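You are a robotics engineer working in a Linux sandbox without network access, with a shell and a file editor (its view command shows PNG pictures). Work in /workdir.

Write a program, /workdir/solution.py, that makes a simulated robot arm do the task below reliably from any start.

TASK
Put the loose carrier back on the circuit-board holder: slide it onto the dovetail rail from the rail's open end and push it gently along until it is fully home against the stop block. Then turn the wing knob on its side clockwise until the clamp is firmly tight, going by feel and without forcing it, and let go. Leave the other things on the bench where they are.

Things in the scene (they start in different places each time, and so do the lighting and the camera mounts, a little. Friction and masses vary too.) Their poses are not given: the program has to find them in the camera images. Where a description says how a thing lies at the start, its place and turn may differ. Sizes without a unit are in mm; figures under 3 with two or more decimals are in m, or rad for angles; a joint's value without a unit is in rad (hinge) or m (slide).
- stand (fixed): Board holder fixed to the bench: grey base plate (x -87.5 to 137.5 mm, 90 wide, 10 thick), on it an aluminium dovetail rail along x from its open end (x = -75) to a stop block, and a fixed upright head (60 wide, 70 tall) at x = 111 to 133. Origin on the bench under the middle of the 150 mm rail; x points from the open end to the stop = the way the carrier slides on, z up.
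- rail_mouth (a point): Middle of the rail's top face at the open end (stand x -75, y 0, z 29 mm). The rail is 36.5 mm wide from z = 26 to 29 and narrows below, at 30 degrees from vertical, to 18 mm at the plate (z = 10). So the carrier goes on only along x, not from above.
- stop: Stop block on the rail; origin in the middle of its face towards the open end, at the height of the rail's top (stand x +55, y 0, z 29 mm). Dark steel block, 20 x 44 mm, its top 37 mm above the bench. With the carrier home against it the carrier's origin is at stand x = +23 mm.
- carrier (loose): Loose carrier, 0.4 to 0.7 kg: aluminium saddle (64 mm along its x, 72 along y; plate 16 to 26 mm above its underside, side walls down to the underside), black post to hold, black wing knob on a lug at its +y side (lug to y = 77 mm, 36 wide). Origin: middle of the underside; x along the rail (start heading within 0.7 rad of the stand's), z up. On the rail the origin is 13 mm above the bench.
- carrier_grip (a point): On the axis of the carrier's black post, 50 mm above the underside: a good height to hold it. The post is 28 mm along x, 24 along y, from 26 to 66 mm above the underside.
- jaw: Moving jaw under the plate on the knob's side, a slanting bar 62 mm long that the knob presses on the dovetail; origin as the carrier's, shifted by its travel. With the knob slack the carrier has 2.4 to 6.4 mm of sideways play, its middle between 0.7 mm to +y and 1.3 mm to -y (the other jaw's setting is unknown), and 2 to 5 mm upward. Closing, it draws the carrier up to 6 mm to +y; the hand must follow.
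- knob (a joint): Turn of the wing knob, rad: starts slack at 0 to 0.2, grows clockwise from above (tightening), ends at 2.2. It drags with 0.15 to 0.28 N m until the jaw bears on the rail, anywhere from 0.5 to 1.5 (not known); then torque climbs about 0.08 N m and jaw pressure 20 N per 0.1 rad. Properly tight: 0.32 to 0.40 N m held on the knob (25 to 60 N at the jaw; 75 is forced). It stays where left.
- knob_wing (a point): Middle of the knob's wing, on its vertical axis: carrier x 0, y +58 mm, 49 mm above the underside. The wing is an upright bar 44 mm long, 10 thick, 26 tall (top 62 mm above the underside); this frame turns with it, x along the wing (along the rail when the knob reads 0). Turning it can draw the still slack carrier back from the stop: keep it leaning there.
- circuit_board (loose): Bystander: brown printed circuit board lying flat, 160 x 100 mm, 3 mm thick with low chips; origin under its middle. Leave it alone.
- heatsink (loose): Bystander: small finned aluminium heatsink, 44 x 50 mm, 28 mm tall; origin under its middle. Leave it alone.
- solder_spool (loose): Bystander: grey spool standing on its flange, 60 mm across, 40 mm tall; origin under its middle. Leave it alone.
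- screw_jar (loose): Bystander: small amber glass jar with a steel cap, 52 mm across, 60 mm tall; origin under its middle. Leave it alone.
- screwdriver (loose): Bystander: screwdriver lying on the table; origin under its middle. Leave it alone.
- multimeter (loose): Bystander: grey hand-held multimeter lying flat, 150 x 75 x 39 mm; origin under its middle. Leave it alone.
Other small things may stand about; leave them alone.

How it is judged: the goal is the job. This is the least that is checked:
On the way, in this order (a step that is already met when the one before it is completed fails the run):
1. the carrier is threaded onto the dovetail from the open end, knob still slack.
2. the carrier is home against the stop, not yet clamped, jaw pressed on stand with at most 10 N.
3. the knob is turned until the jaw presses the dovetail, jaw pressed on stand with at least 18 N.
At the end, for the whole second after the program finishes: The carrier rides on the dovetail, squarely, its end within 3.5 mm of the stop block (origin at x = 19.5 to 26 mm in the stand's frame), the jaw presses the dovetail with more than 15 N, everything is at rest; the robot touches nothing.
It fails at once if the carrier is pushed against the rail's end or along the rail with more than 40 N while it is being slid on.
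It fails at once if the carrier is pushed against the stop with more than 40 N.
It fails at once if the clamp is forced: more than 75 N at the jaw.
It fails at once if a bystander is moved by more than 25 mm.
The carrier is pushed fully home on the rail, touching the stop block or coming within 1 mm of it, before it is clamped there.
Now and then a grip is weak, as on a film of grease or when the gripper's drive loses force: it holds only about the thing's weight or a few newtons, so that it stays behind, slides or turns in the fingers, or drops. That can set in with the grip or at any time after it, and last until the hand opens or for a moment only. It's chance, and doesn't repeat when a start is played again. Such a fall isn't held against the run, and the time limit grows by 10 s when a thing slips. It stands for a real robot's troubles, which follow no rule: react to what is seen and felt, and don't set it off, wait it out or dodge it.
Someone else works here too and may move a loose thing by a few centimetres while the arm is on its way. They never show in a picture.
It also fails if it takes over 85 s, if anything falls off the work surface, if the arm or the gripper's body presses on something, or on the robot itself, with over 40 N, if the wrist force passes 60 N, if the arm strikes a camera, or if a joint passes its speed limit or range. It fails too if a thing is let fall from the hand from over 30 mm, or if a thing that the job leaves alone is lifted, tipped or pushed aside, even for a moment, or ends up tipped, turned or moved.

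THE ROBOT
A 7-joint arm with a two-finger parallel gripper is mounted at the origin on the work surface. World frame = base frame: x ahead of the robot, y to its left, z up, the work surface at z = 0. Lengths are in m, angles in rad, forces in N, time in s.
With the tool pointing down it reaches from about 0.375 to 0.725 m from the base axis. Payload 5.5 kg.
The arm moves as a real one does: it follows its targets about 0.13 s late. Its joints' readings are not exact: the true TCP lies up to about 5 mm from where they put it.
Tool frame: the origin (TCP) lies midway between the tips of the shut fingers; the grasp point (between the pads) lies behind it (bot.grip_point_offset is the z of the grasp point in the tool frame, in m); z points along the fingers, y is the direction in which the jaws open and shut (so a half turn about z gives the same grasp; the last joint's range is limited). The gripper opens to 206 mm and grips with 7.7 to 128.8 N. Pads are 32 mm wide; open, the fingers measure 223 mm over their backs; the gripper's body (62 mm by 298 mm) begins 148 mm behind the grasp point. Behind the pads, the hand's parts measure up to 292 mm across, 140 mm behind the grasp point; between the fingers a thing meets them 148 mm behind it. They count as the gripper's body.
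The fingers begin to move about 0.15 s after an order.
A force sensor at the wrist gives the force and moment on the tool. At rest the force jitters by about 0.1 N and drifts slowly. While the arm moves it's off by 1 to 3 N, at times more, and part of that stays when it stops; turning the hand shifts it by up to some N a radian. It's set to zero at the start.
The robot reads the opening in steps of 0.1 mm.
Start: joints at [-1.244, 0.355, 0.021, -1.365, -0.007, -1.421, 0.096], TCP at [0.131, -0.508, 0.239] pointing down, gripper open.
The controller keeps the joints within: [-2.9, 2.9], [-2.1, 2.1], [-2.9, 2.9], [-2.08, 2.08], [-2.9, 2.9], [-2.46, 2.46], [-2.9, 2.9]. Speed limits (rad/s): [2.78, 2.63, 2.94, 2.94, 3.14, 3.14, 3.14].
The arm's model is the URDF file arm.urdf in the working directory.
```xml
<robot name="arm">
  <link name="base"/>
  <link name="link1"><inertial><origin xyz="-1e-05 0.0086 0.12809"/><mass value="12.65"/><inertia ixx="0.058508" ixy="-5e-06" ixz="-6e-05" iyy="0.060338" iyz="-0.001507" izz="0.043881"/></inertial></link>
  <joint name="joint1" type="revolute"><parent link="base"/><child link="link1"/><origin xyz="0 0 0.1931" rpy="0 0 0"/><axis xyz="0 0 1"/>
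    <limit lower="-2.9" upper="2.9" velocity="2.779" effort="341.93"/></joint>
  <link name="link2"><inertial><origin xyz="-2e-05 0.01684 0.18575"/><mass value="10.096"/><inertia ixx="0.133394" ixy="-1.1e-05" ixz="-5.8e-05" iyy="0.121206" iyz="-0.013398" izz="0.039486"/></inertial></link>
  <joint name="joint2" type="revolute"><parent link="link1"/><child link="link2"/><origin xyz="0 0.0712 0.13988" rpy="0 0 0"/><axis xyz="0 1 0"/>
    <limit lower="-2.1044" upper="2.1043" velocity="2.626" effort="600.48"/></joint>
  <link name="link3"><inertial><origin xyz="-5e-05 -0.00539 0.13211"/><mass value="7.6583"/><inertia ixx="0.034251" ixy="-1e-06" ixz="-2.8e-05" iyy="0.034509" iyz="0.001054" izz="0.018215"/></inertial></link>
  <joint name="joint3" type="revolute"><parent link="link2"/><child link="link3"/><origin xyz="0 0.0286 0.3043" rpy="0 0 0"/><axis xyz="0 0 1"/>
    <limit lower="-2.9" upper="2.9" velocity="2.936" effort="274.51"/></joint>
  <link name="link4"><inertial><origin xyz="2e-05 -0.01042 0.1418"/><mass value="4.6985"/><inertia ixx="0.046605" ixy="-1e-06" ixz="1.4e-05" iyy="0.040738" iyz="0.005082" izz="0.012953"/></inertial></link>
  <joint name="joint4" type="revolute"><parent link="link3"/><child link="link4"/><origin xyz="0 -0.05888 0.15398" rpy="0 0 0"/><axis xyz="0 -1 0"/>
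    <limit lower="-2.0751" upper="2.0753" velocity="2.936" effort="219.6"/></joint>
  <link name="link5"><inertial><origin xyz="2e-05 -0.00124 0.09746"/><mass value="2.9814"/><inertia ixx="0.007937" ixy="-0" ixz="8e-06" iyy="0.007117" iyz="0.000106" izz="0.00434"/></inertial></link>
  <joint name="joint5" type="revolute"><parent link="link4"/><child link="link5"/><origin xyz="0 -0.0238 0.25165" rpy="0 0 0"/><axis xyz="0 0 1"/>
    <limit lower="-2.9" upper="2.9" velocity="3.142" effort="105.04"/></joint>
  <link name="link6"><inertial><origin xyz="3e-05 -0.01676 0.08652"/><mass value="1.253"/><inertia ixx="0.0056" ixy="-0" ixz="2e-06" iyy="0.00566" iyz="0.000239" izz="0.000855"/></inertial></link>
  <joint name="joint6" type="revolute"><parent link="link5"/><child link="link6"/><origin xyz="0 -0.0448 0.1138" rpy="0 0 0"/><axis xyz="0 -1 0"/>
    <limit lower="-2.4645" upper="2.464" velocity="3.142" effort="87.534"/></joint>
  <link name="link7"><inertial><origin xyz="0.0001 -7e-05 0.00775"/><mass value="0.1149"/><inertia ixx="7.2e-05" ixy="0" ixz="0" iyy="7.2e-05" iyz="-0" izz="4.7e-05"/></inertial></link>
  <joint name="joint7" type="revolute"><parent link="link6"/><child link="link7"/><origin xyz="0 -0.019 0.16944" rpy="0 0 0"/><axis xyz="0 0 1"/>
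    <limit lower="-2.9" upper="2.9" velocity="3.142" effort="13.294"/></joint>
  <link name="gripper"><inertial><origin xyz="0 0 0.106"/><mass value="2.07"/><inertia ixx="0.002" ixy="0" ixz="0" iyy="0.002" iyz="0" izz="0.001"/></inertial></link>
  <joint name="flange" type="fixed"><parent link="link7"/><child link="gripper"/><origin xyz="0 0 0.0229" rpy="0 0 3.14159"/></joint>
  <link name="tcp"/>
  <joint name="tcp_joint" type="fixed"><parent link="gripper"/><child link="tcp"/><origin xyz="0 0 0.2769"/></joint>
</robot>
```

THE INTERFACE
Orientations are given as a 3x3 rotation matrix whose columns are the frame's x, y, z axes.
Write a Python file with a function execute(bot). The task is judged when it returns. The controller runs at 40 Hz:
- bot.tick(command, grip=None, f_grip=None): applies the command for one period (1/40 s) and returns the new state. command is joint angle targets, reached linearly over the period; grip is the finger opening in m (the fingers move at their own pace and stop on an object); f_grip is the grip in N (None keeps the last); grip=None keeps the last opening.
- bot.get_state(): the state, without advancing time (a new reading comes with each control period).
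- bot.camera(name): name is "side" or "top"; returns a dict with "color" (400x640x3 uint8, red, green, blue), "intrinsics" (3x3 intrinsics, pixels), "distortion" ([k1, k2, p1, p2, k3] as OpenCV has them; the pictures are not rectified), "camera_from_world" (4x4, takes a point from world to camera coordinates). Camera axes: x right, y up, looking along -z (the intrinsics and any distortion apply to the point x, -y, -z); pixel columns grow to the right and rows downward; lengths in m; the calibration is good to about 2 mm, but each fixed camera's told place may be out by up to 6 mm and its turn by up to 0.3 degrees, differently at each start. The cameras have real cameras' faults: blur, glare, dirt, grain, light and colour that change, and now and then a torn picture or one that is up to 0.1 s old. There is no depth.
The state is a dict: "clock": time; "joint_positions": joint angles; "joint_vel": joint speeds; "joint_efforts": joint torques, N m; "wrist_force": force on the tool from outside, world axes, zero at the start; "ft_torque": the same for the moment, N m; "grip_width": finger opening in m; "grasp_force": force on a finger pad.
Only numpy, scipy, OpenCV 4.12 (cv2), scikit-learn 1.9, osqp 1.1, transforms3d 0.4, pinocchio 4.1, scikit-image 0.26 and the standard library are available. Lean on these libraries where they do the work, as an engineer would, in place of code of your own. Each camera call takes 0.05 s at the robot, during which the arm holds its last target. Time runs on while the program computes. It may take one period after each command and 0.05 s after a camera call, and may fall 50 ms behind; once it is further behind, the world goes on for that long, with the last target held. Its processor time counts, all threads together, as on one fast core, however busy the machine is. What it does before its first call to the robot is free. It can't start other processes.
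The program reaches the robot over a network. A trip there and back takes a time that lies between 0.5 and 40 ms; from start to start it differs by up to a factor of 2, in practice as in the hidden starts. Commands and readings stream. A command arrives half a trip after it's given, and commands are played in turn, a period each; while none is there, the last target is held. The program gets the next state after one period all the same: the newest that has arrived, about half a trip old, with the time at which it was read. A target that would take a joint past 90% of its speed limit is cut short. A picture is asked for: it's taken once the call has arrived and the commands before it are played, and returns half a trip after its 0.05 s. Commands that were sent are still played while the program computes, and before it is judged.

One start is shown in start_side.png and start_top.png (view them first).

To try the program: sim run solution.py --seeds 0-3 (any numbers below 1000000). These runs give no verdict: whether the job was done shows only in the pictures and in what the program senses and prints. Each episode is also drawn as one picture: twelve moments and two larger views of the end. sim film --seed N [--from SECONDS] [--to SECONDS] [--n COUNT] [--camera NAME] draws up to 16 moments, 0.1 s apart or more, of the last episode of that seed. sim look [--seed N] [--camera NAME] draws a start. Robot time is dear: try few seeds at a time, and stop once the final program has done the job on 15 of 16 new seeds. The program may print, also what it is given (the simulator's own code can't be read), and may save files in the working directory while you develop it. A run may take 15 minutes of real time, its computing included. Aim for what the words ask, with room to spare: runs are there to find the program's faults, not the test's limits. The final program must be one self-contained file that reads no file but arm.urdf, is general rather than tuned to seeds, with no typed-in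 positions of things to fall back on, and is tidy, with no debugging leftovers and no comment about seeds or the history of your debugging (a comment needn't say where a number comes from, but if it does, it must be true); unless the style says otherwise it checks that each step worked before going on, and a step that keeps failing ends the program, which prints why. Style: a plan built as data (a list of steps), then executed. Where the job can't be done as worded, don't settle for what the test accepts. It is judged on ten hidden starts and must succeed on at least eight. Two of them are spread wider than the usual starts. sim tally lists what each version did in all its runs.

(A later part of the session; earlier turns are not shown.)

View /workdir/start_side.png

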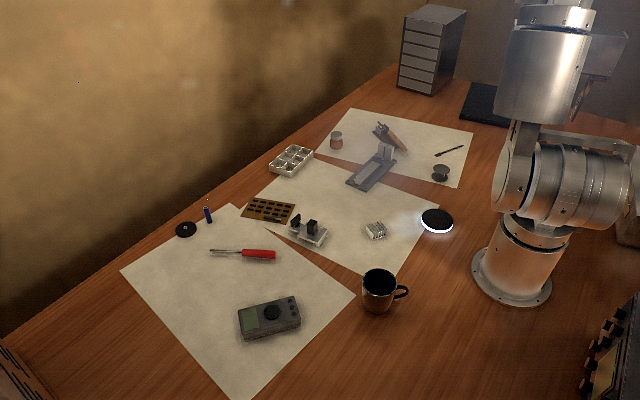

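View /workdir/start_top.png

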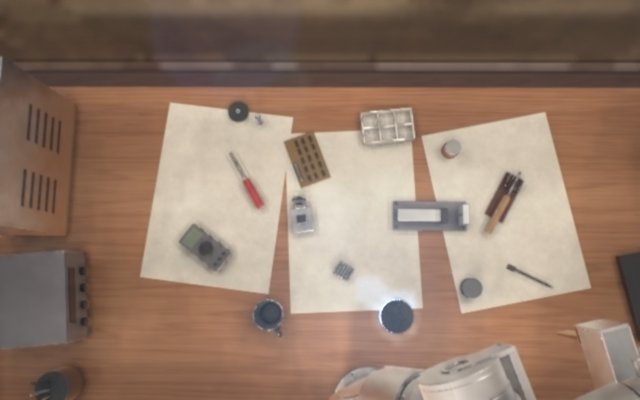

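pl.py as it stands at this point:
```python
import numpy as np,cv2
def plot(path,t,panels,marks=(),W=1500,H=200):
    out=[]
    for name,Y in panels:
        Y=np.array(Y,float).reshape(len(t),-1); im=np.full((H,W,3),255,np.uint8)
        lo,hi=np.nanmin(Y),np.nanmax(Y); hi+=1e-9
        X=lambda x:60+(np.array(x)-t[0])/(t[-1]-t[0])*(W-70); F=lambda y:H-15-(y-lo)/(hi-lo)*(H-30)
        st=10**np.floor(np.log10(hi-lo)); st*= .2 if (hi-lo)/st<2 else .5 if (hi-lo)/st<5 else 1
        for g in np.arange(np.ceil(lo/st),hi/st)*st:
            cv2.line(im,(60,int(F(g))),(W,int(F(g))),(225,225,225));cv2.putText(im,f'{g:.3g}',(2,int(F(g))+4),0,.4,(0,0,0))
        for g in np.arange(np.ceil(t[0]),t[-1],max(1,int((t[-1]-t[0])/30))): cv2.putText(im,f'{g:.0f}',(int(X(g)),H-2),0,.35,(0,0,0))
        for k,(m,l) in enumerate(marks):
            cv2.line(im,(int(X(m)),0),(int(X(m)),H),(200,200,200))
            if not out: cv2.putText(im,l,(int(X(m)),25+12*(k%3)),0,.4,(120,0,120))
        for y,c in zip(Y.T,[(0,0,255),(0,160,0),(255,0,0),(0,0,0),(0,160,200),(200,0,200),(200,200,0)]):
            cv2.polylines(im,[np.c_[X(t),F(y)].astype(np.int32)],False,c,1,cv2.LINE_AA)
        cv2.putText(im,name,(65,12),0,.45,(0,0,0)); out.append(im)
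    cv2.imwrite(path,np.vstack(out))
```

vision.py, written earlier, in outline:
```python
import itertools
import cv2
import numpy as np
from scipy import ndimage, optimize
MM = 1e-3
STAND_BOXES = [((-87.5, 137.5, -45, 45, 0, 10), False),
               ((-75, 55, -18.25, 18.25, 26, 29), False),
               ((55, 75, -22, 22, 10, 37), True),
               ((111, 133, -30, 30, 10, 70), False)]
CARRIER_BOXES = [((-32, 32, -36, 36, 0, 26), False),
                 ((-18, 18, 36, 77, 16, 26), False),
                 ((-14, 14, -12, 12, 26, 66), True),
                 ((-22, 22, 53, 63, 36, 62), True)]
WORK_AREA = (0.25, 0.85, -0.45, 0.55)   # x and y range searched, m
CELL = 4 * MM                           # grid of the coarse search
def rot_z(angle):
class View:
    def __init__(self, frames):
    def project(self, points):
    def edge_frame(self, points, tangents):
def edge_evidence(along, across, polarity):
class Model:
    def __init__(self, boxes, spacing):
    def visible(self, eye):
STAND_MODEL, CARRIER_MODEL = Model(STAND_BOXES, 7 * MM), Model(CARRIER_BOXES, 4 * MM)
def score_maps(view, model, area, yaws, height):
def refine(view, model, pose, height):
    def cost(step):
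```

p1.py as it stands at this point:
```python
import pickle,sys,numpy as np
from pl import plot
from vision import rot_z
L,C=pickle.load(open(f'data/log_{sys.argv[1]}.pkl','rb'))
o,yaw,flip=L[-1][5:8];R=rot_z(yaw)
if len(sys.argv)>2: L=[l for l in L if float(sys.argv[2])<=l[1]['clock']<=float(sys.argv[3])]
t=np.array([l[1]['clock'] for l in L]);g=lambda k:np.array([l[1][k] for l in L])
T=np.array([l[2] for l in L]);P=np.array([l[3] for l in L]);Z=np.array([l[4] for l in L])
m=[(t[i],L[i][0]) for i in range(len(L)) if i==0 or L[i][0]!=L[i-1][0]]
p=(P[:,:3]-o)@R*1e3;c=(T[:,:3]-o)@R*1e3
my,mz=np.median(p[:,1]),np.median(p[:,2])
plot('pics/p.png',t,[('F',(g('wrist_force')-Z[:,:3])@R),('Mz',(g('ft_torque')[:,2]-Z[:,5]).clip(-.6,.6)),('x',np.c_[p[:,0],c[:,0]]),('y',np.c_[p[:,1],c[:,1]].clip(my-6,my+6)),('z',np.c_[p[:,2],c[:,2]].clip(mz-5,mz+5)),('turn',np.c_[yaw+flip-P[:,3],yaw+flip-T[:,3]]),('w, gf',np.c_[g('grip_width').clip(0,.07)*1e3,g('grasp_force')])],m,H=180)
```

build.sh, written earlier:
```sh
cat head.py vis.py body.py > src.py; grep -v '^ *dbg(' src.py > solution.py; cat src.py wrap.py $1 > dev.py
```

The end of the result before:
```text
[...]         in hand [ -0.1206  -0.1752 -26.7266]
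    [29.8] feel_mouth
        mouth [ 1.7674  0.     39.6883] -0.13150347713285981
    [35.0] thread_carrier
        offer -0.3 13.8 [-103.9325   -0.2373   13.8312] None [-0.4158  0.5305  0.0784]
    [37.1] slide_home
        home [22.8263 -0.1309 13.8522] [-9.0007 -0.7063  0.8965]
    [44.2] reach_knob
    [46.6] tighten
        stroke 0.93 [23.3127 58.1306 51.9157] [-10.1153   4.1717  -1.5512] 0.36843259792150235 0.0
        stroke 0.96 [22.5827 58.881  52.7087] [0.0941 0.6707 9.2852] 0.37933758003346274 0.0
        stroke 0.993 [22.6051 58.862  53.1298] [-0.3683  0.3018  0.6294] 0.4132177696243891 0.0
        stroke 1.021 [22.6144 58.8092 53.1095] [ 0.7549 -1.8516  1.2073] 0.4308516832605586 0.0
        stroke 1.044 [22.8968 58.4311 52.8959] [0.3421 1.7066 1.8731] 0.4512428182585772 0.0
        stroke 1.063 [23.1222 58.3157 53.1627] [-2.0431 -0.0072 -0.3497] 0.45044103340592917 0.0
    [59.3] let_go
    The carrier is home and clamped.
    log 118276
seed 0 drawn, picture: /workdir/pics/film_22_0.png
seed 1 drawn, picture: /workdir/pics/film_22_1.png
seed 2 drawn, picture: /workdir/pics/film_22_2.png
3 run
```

```bash
cd /workdir; cat > p4.py <<'E'
import pickle,sys,numpy as np,cv2
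from pl import plot
from vision import rot_z
ims=[]
for key in sys.argv[1:]:
    L,C=pickle.load(open(f'data/log_{key}.pkl','rb'))
    o,yaw,flip=L[-1][5:8];R=rot_z(yaw);L=[l for l in L if l[0]=='tighten']
    t=np.array([l[1]['clock'] for l in L]);g=lambda k:np.array([l[1][k] for l in L])
    P=np.array([l[3] for l in L]);Z=np.array([l[4] for l in L]);F=(g('wrist_force')-Z[:,:3])@R;M=g('ft_torque')-Z[:,3:]
    turn=yaw+flip-P[:,3];p=(P[:,:3]-o)@R*1e3
    plot('pics/t.png',t,[(key+' Mz, turn/4',np.c_[M[:,2].clip(0.1,.55),(turn/4).clip(.1,.55)]),('F; x-23,y-58',np.c_[F,p[:,0]-23,p[:,1]-58])],H=230 if len(sys.argv)<6 else 150)
    ims.append(cv2.imread('pics/t.png'))
cv2.imwrite('pics/p.png',np.vstack(ims))
E
python3 p4.py 130522 155022 118276; cp pics/p.png pics/pa.png; python3 p1.py 118276 20.5 37
```

View /workdir/pics/pa.png

View /workdir/pics/p.png

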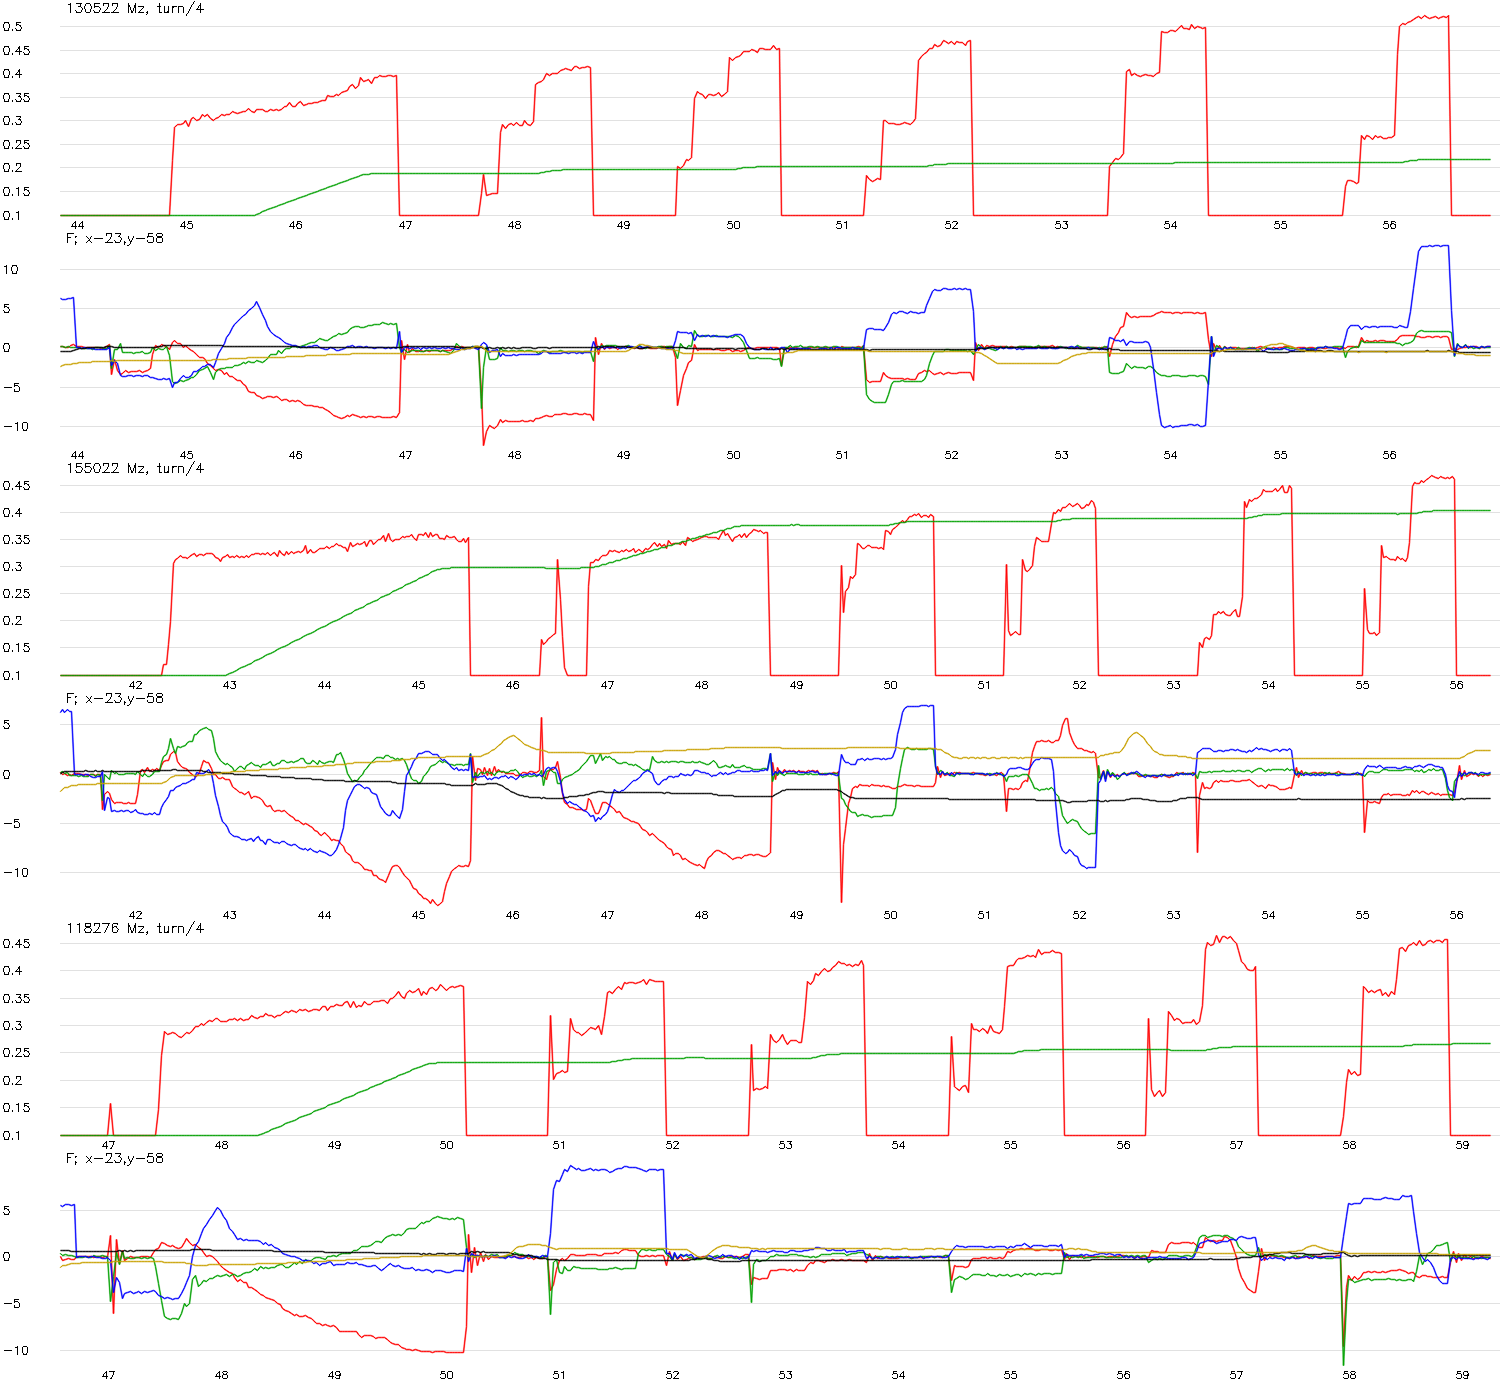

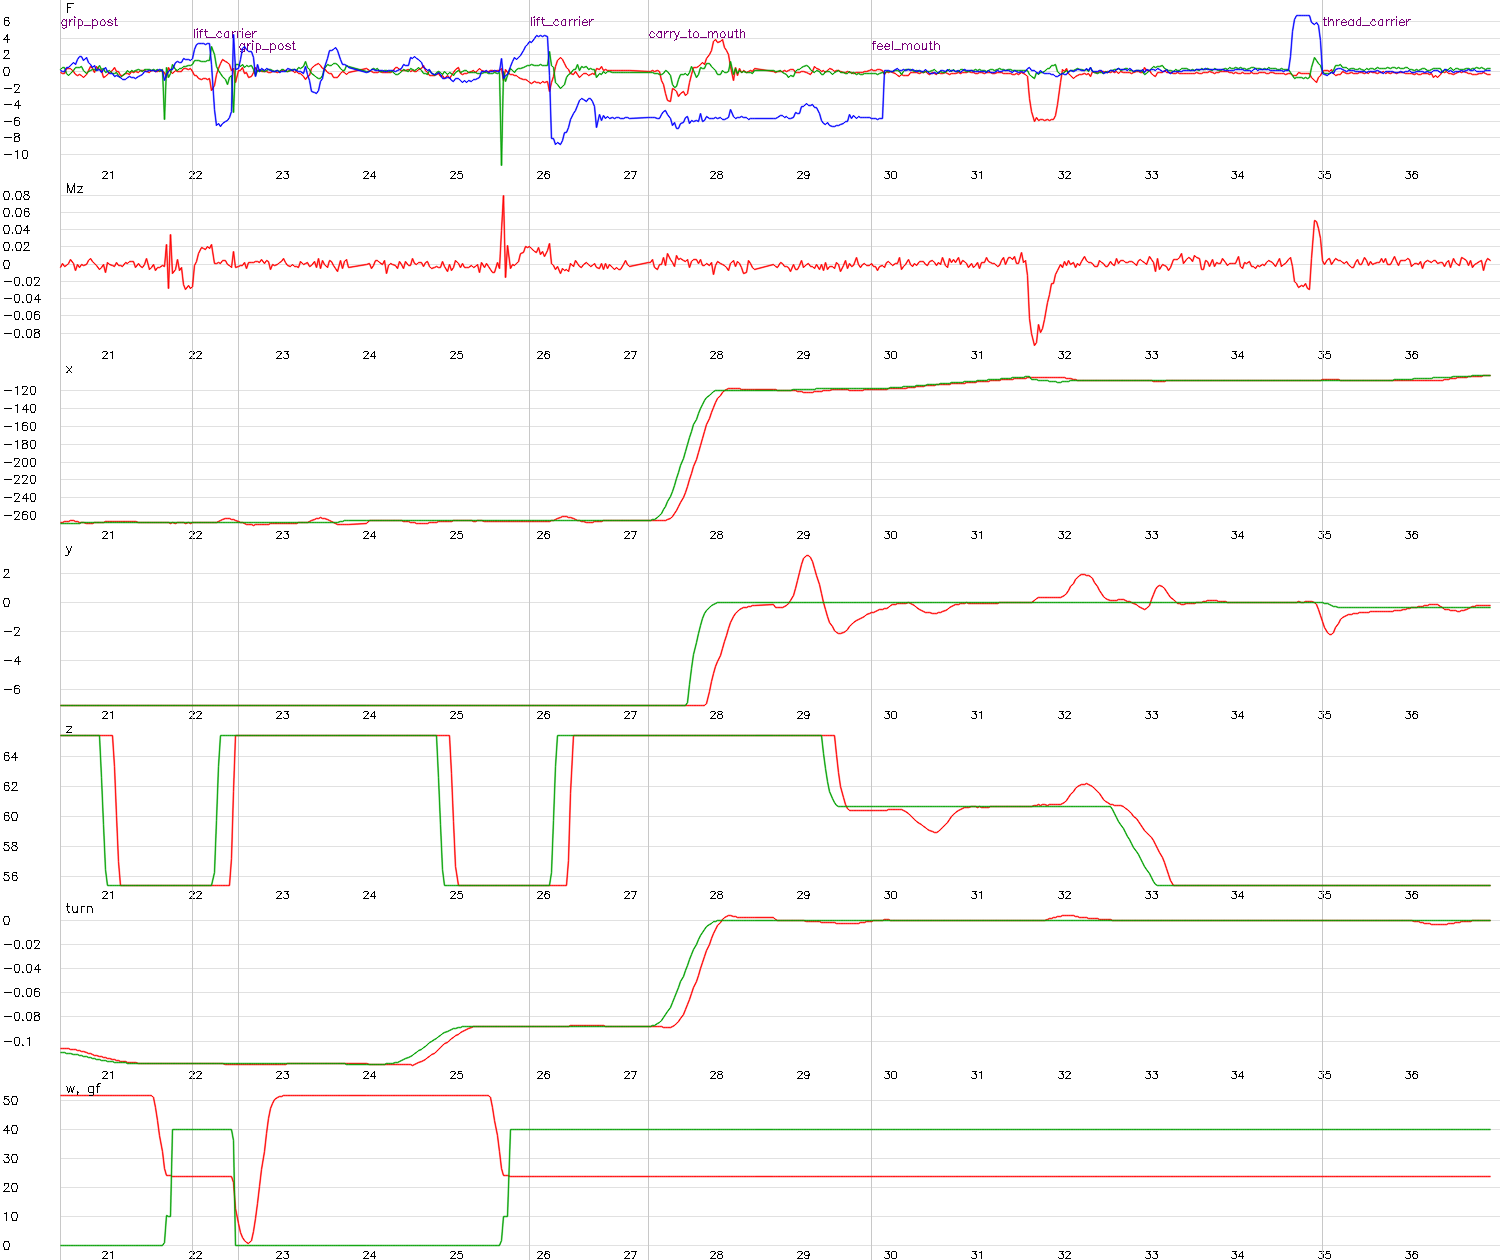

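```bash
cd /workdir; python3 - <<'E'
s=open('vis.py').read()
s+='''def pinpoint(view, model, pose, height=0.0):
    """A second, finer search about a pose that locate() found."""
    x, y, yaw = pose
    area = (x - 5 * CELL, x + 5 * CELL, y - 5 * CELL, y + 5 * CELL)
    poses, scores = locate([view], model, area, yaw + np.linspace(-0.06, 0.06, 7), height, candidates=2)
    return poses[0]


'''
open('vis.py','w').write(s)
s=open('body.py').read()
s=s.replace('''        dbg("survey", stand.ravel(), scores)
''','''        stand = np.array([pinpoint(view, STAND_MODEL, stand.mean(0)) for view in views])
        dbg("survey", stand.ravel(), scores)
''')
open('body.py','w').write(s)
E
cat > x1.py <<'E'

def tighten(self):
    arm=self.arm; arm.tare(); self.close_gently()
    def go(rate,ang):
        for _ in periods(ang/abs(rate)):
            f=self.local_force(); f[0]+=np.clip(-f[0],0,5)
            arm.advance(self.axes@(YIELD*f),-rate)
            if arm.twist>.46: return True
    def hold(t):
        arm.wait(t)
    def regrip():
        again=np.append(arm.pose[:3]+arm.force*.05*MM,arm.pose[3]); arm.tick(None,.018); arm.wait(.2); arm.move(again); arm.wait(.1); arm.tare(); self.close_gently()
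    go(.05,.05);go(.6,.12);hold(.8);go(-.2,.08)
    while self.turn()<1.8:
        d=go(.3,.2); hold(.2); regrip(); d=go(.1,.02) or d; hold(.3); go(-.15,.06); hold(.2)
        if d: break
    go(-.2,.25)
PLAN[-2].action=tighten
E
sh build.sh x1.py; sim run dev.py --seeds 4-5
```

```text
seed 4: ran (84.06 s, 2.77 s of it while the program computed)
  peaks (forces smoothed over 0.04 s; joint_speed as a share of its limit): {'wrist_N': 26.29, 'joint_speed': 0.31}
  printed:
    [0.0] survey
        survey [ 0.6134  0.0005 -1.8107  0.6177  0.0095 -1.8147] [0.6786 0.5725]
        survey [ 0.5532  0.2402 -2.04    0.5515  0.2509 -2.0444] [0.2738 0.407 ]
    [3.0] feel_head
        head 4.604978635740309
    [9.6] feel_rail_top
        top 1.770589048716655
    [13.3] feel_rail_sides
        sides 11.863285236560806 19.765 [ 13.7019 -11.3088  -8.2816  -3.2825  -3.8473  -0.2917]
        sides 11.939579364322798 -0.07900000000000063 [-3.2369  2.1764 11.727   0.6083  0.9383 -0.1411]
    [17.4] grip_post
        spot [[ 0.5518  0.2514 -2.0393]] [0.3497]
        grip 0.023837 [ 0.6316  0.7614  2.2014  0.1156 -0.4099  0.0094] [-219.4544 -118.6017   39.751 ]
    [21.2] lift_carrier
        spot [[ 0.5547  0.2468 -2.0687]] [0.2317]
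        in hand [  3.7714   2.7469 -29.8736]
    [22.6] carry_to_mouth
        spot [[ 0.6423  0.1304 -1.8446]] [0.4047]
        in hand [ -1.6976  -1.3413 -34.2949]
    [24.9] feel_mouth
    Could not feel the rail's mouth with it: the carrier did not meet the rail's end. Trying again.
    [34.0] grip_post
        spot [[ 0.5536  0.2486 -2.014 ]] [0.2921]
        grip 0.023837 [-0.4028  1.6164  0.905   0.4203 -0.0545  0.0287] [-217.2376 -116.3159   39.5808]
    [37.4] lift_carrier
        spot [[ 0.5578  0.246  -2.067 ]] [0.2303]
        in hand [  1.396    3.473  -53.4625]
    [38.7] carry_to_mouth
        spot [[ 0.6427  0.1277 -1.8413]] [0.3985]
        in hand [ -1.6945  -1.9559 -16.3199]
    [41.1] feel_mouth
        mouth [ 4.1342  0.     39.5808] 0.25398576371399884
    [46.5] thread_carrier
        offer -0.3 13.8 [-103.9034   -0.1956   13.8473] None [0.0129 0.1285 0.1514]
    [48.4] slide_home
        home [22.6118 -0.1742 13.8971] [-9.465  -1.2501  1.0824]
    [55.4] reach_knob
    [57.8] tighten
    [81.6] let_go
    The carrier is home and clamped.
    log 137941
seed 5: ran (19.46 s, 2.81 s of it while the program computed)
  peaks (forces smoothed over 0.04 s; joint_speed as a share of its limit): {'wrist_N': 49.68, 'joint_speed': 0.34}
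  printed:
    [0.0] survey
        survey [ 0.6105 -0.0487 -1.7125  0.6123 -0.0465 -1.6961] [0.6917 0.5868]
        survey [ 0.542   0.2045 -2.2149  0.5392  0.21   -2.2652] [0.3364 0.4334]
    [3.2] feel_head
        head 5.002321991526458
    [9.9] feel_rail_top
        top 1.7290405638415685
    [13.6] feel_rail_sides
    Could not feel the rail's sides: a finger landed on something beside the rail. Trying again.
    [15.8] feel_rail_sides
    Giving up: could not feel the rail's sides: a finger landed on something beside the rail.
    log 138379
seed 4 drawn, picture: /workdir/pics/film_24_4.png
seed 5 drawn, picture: /workdir/pics/film_24_5.png
2 run
```

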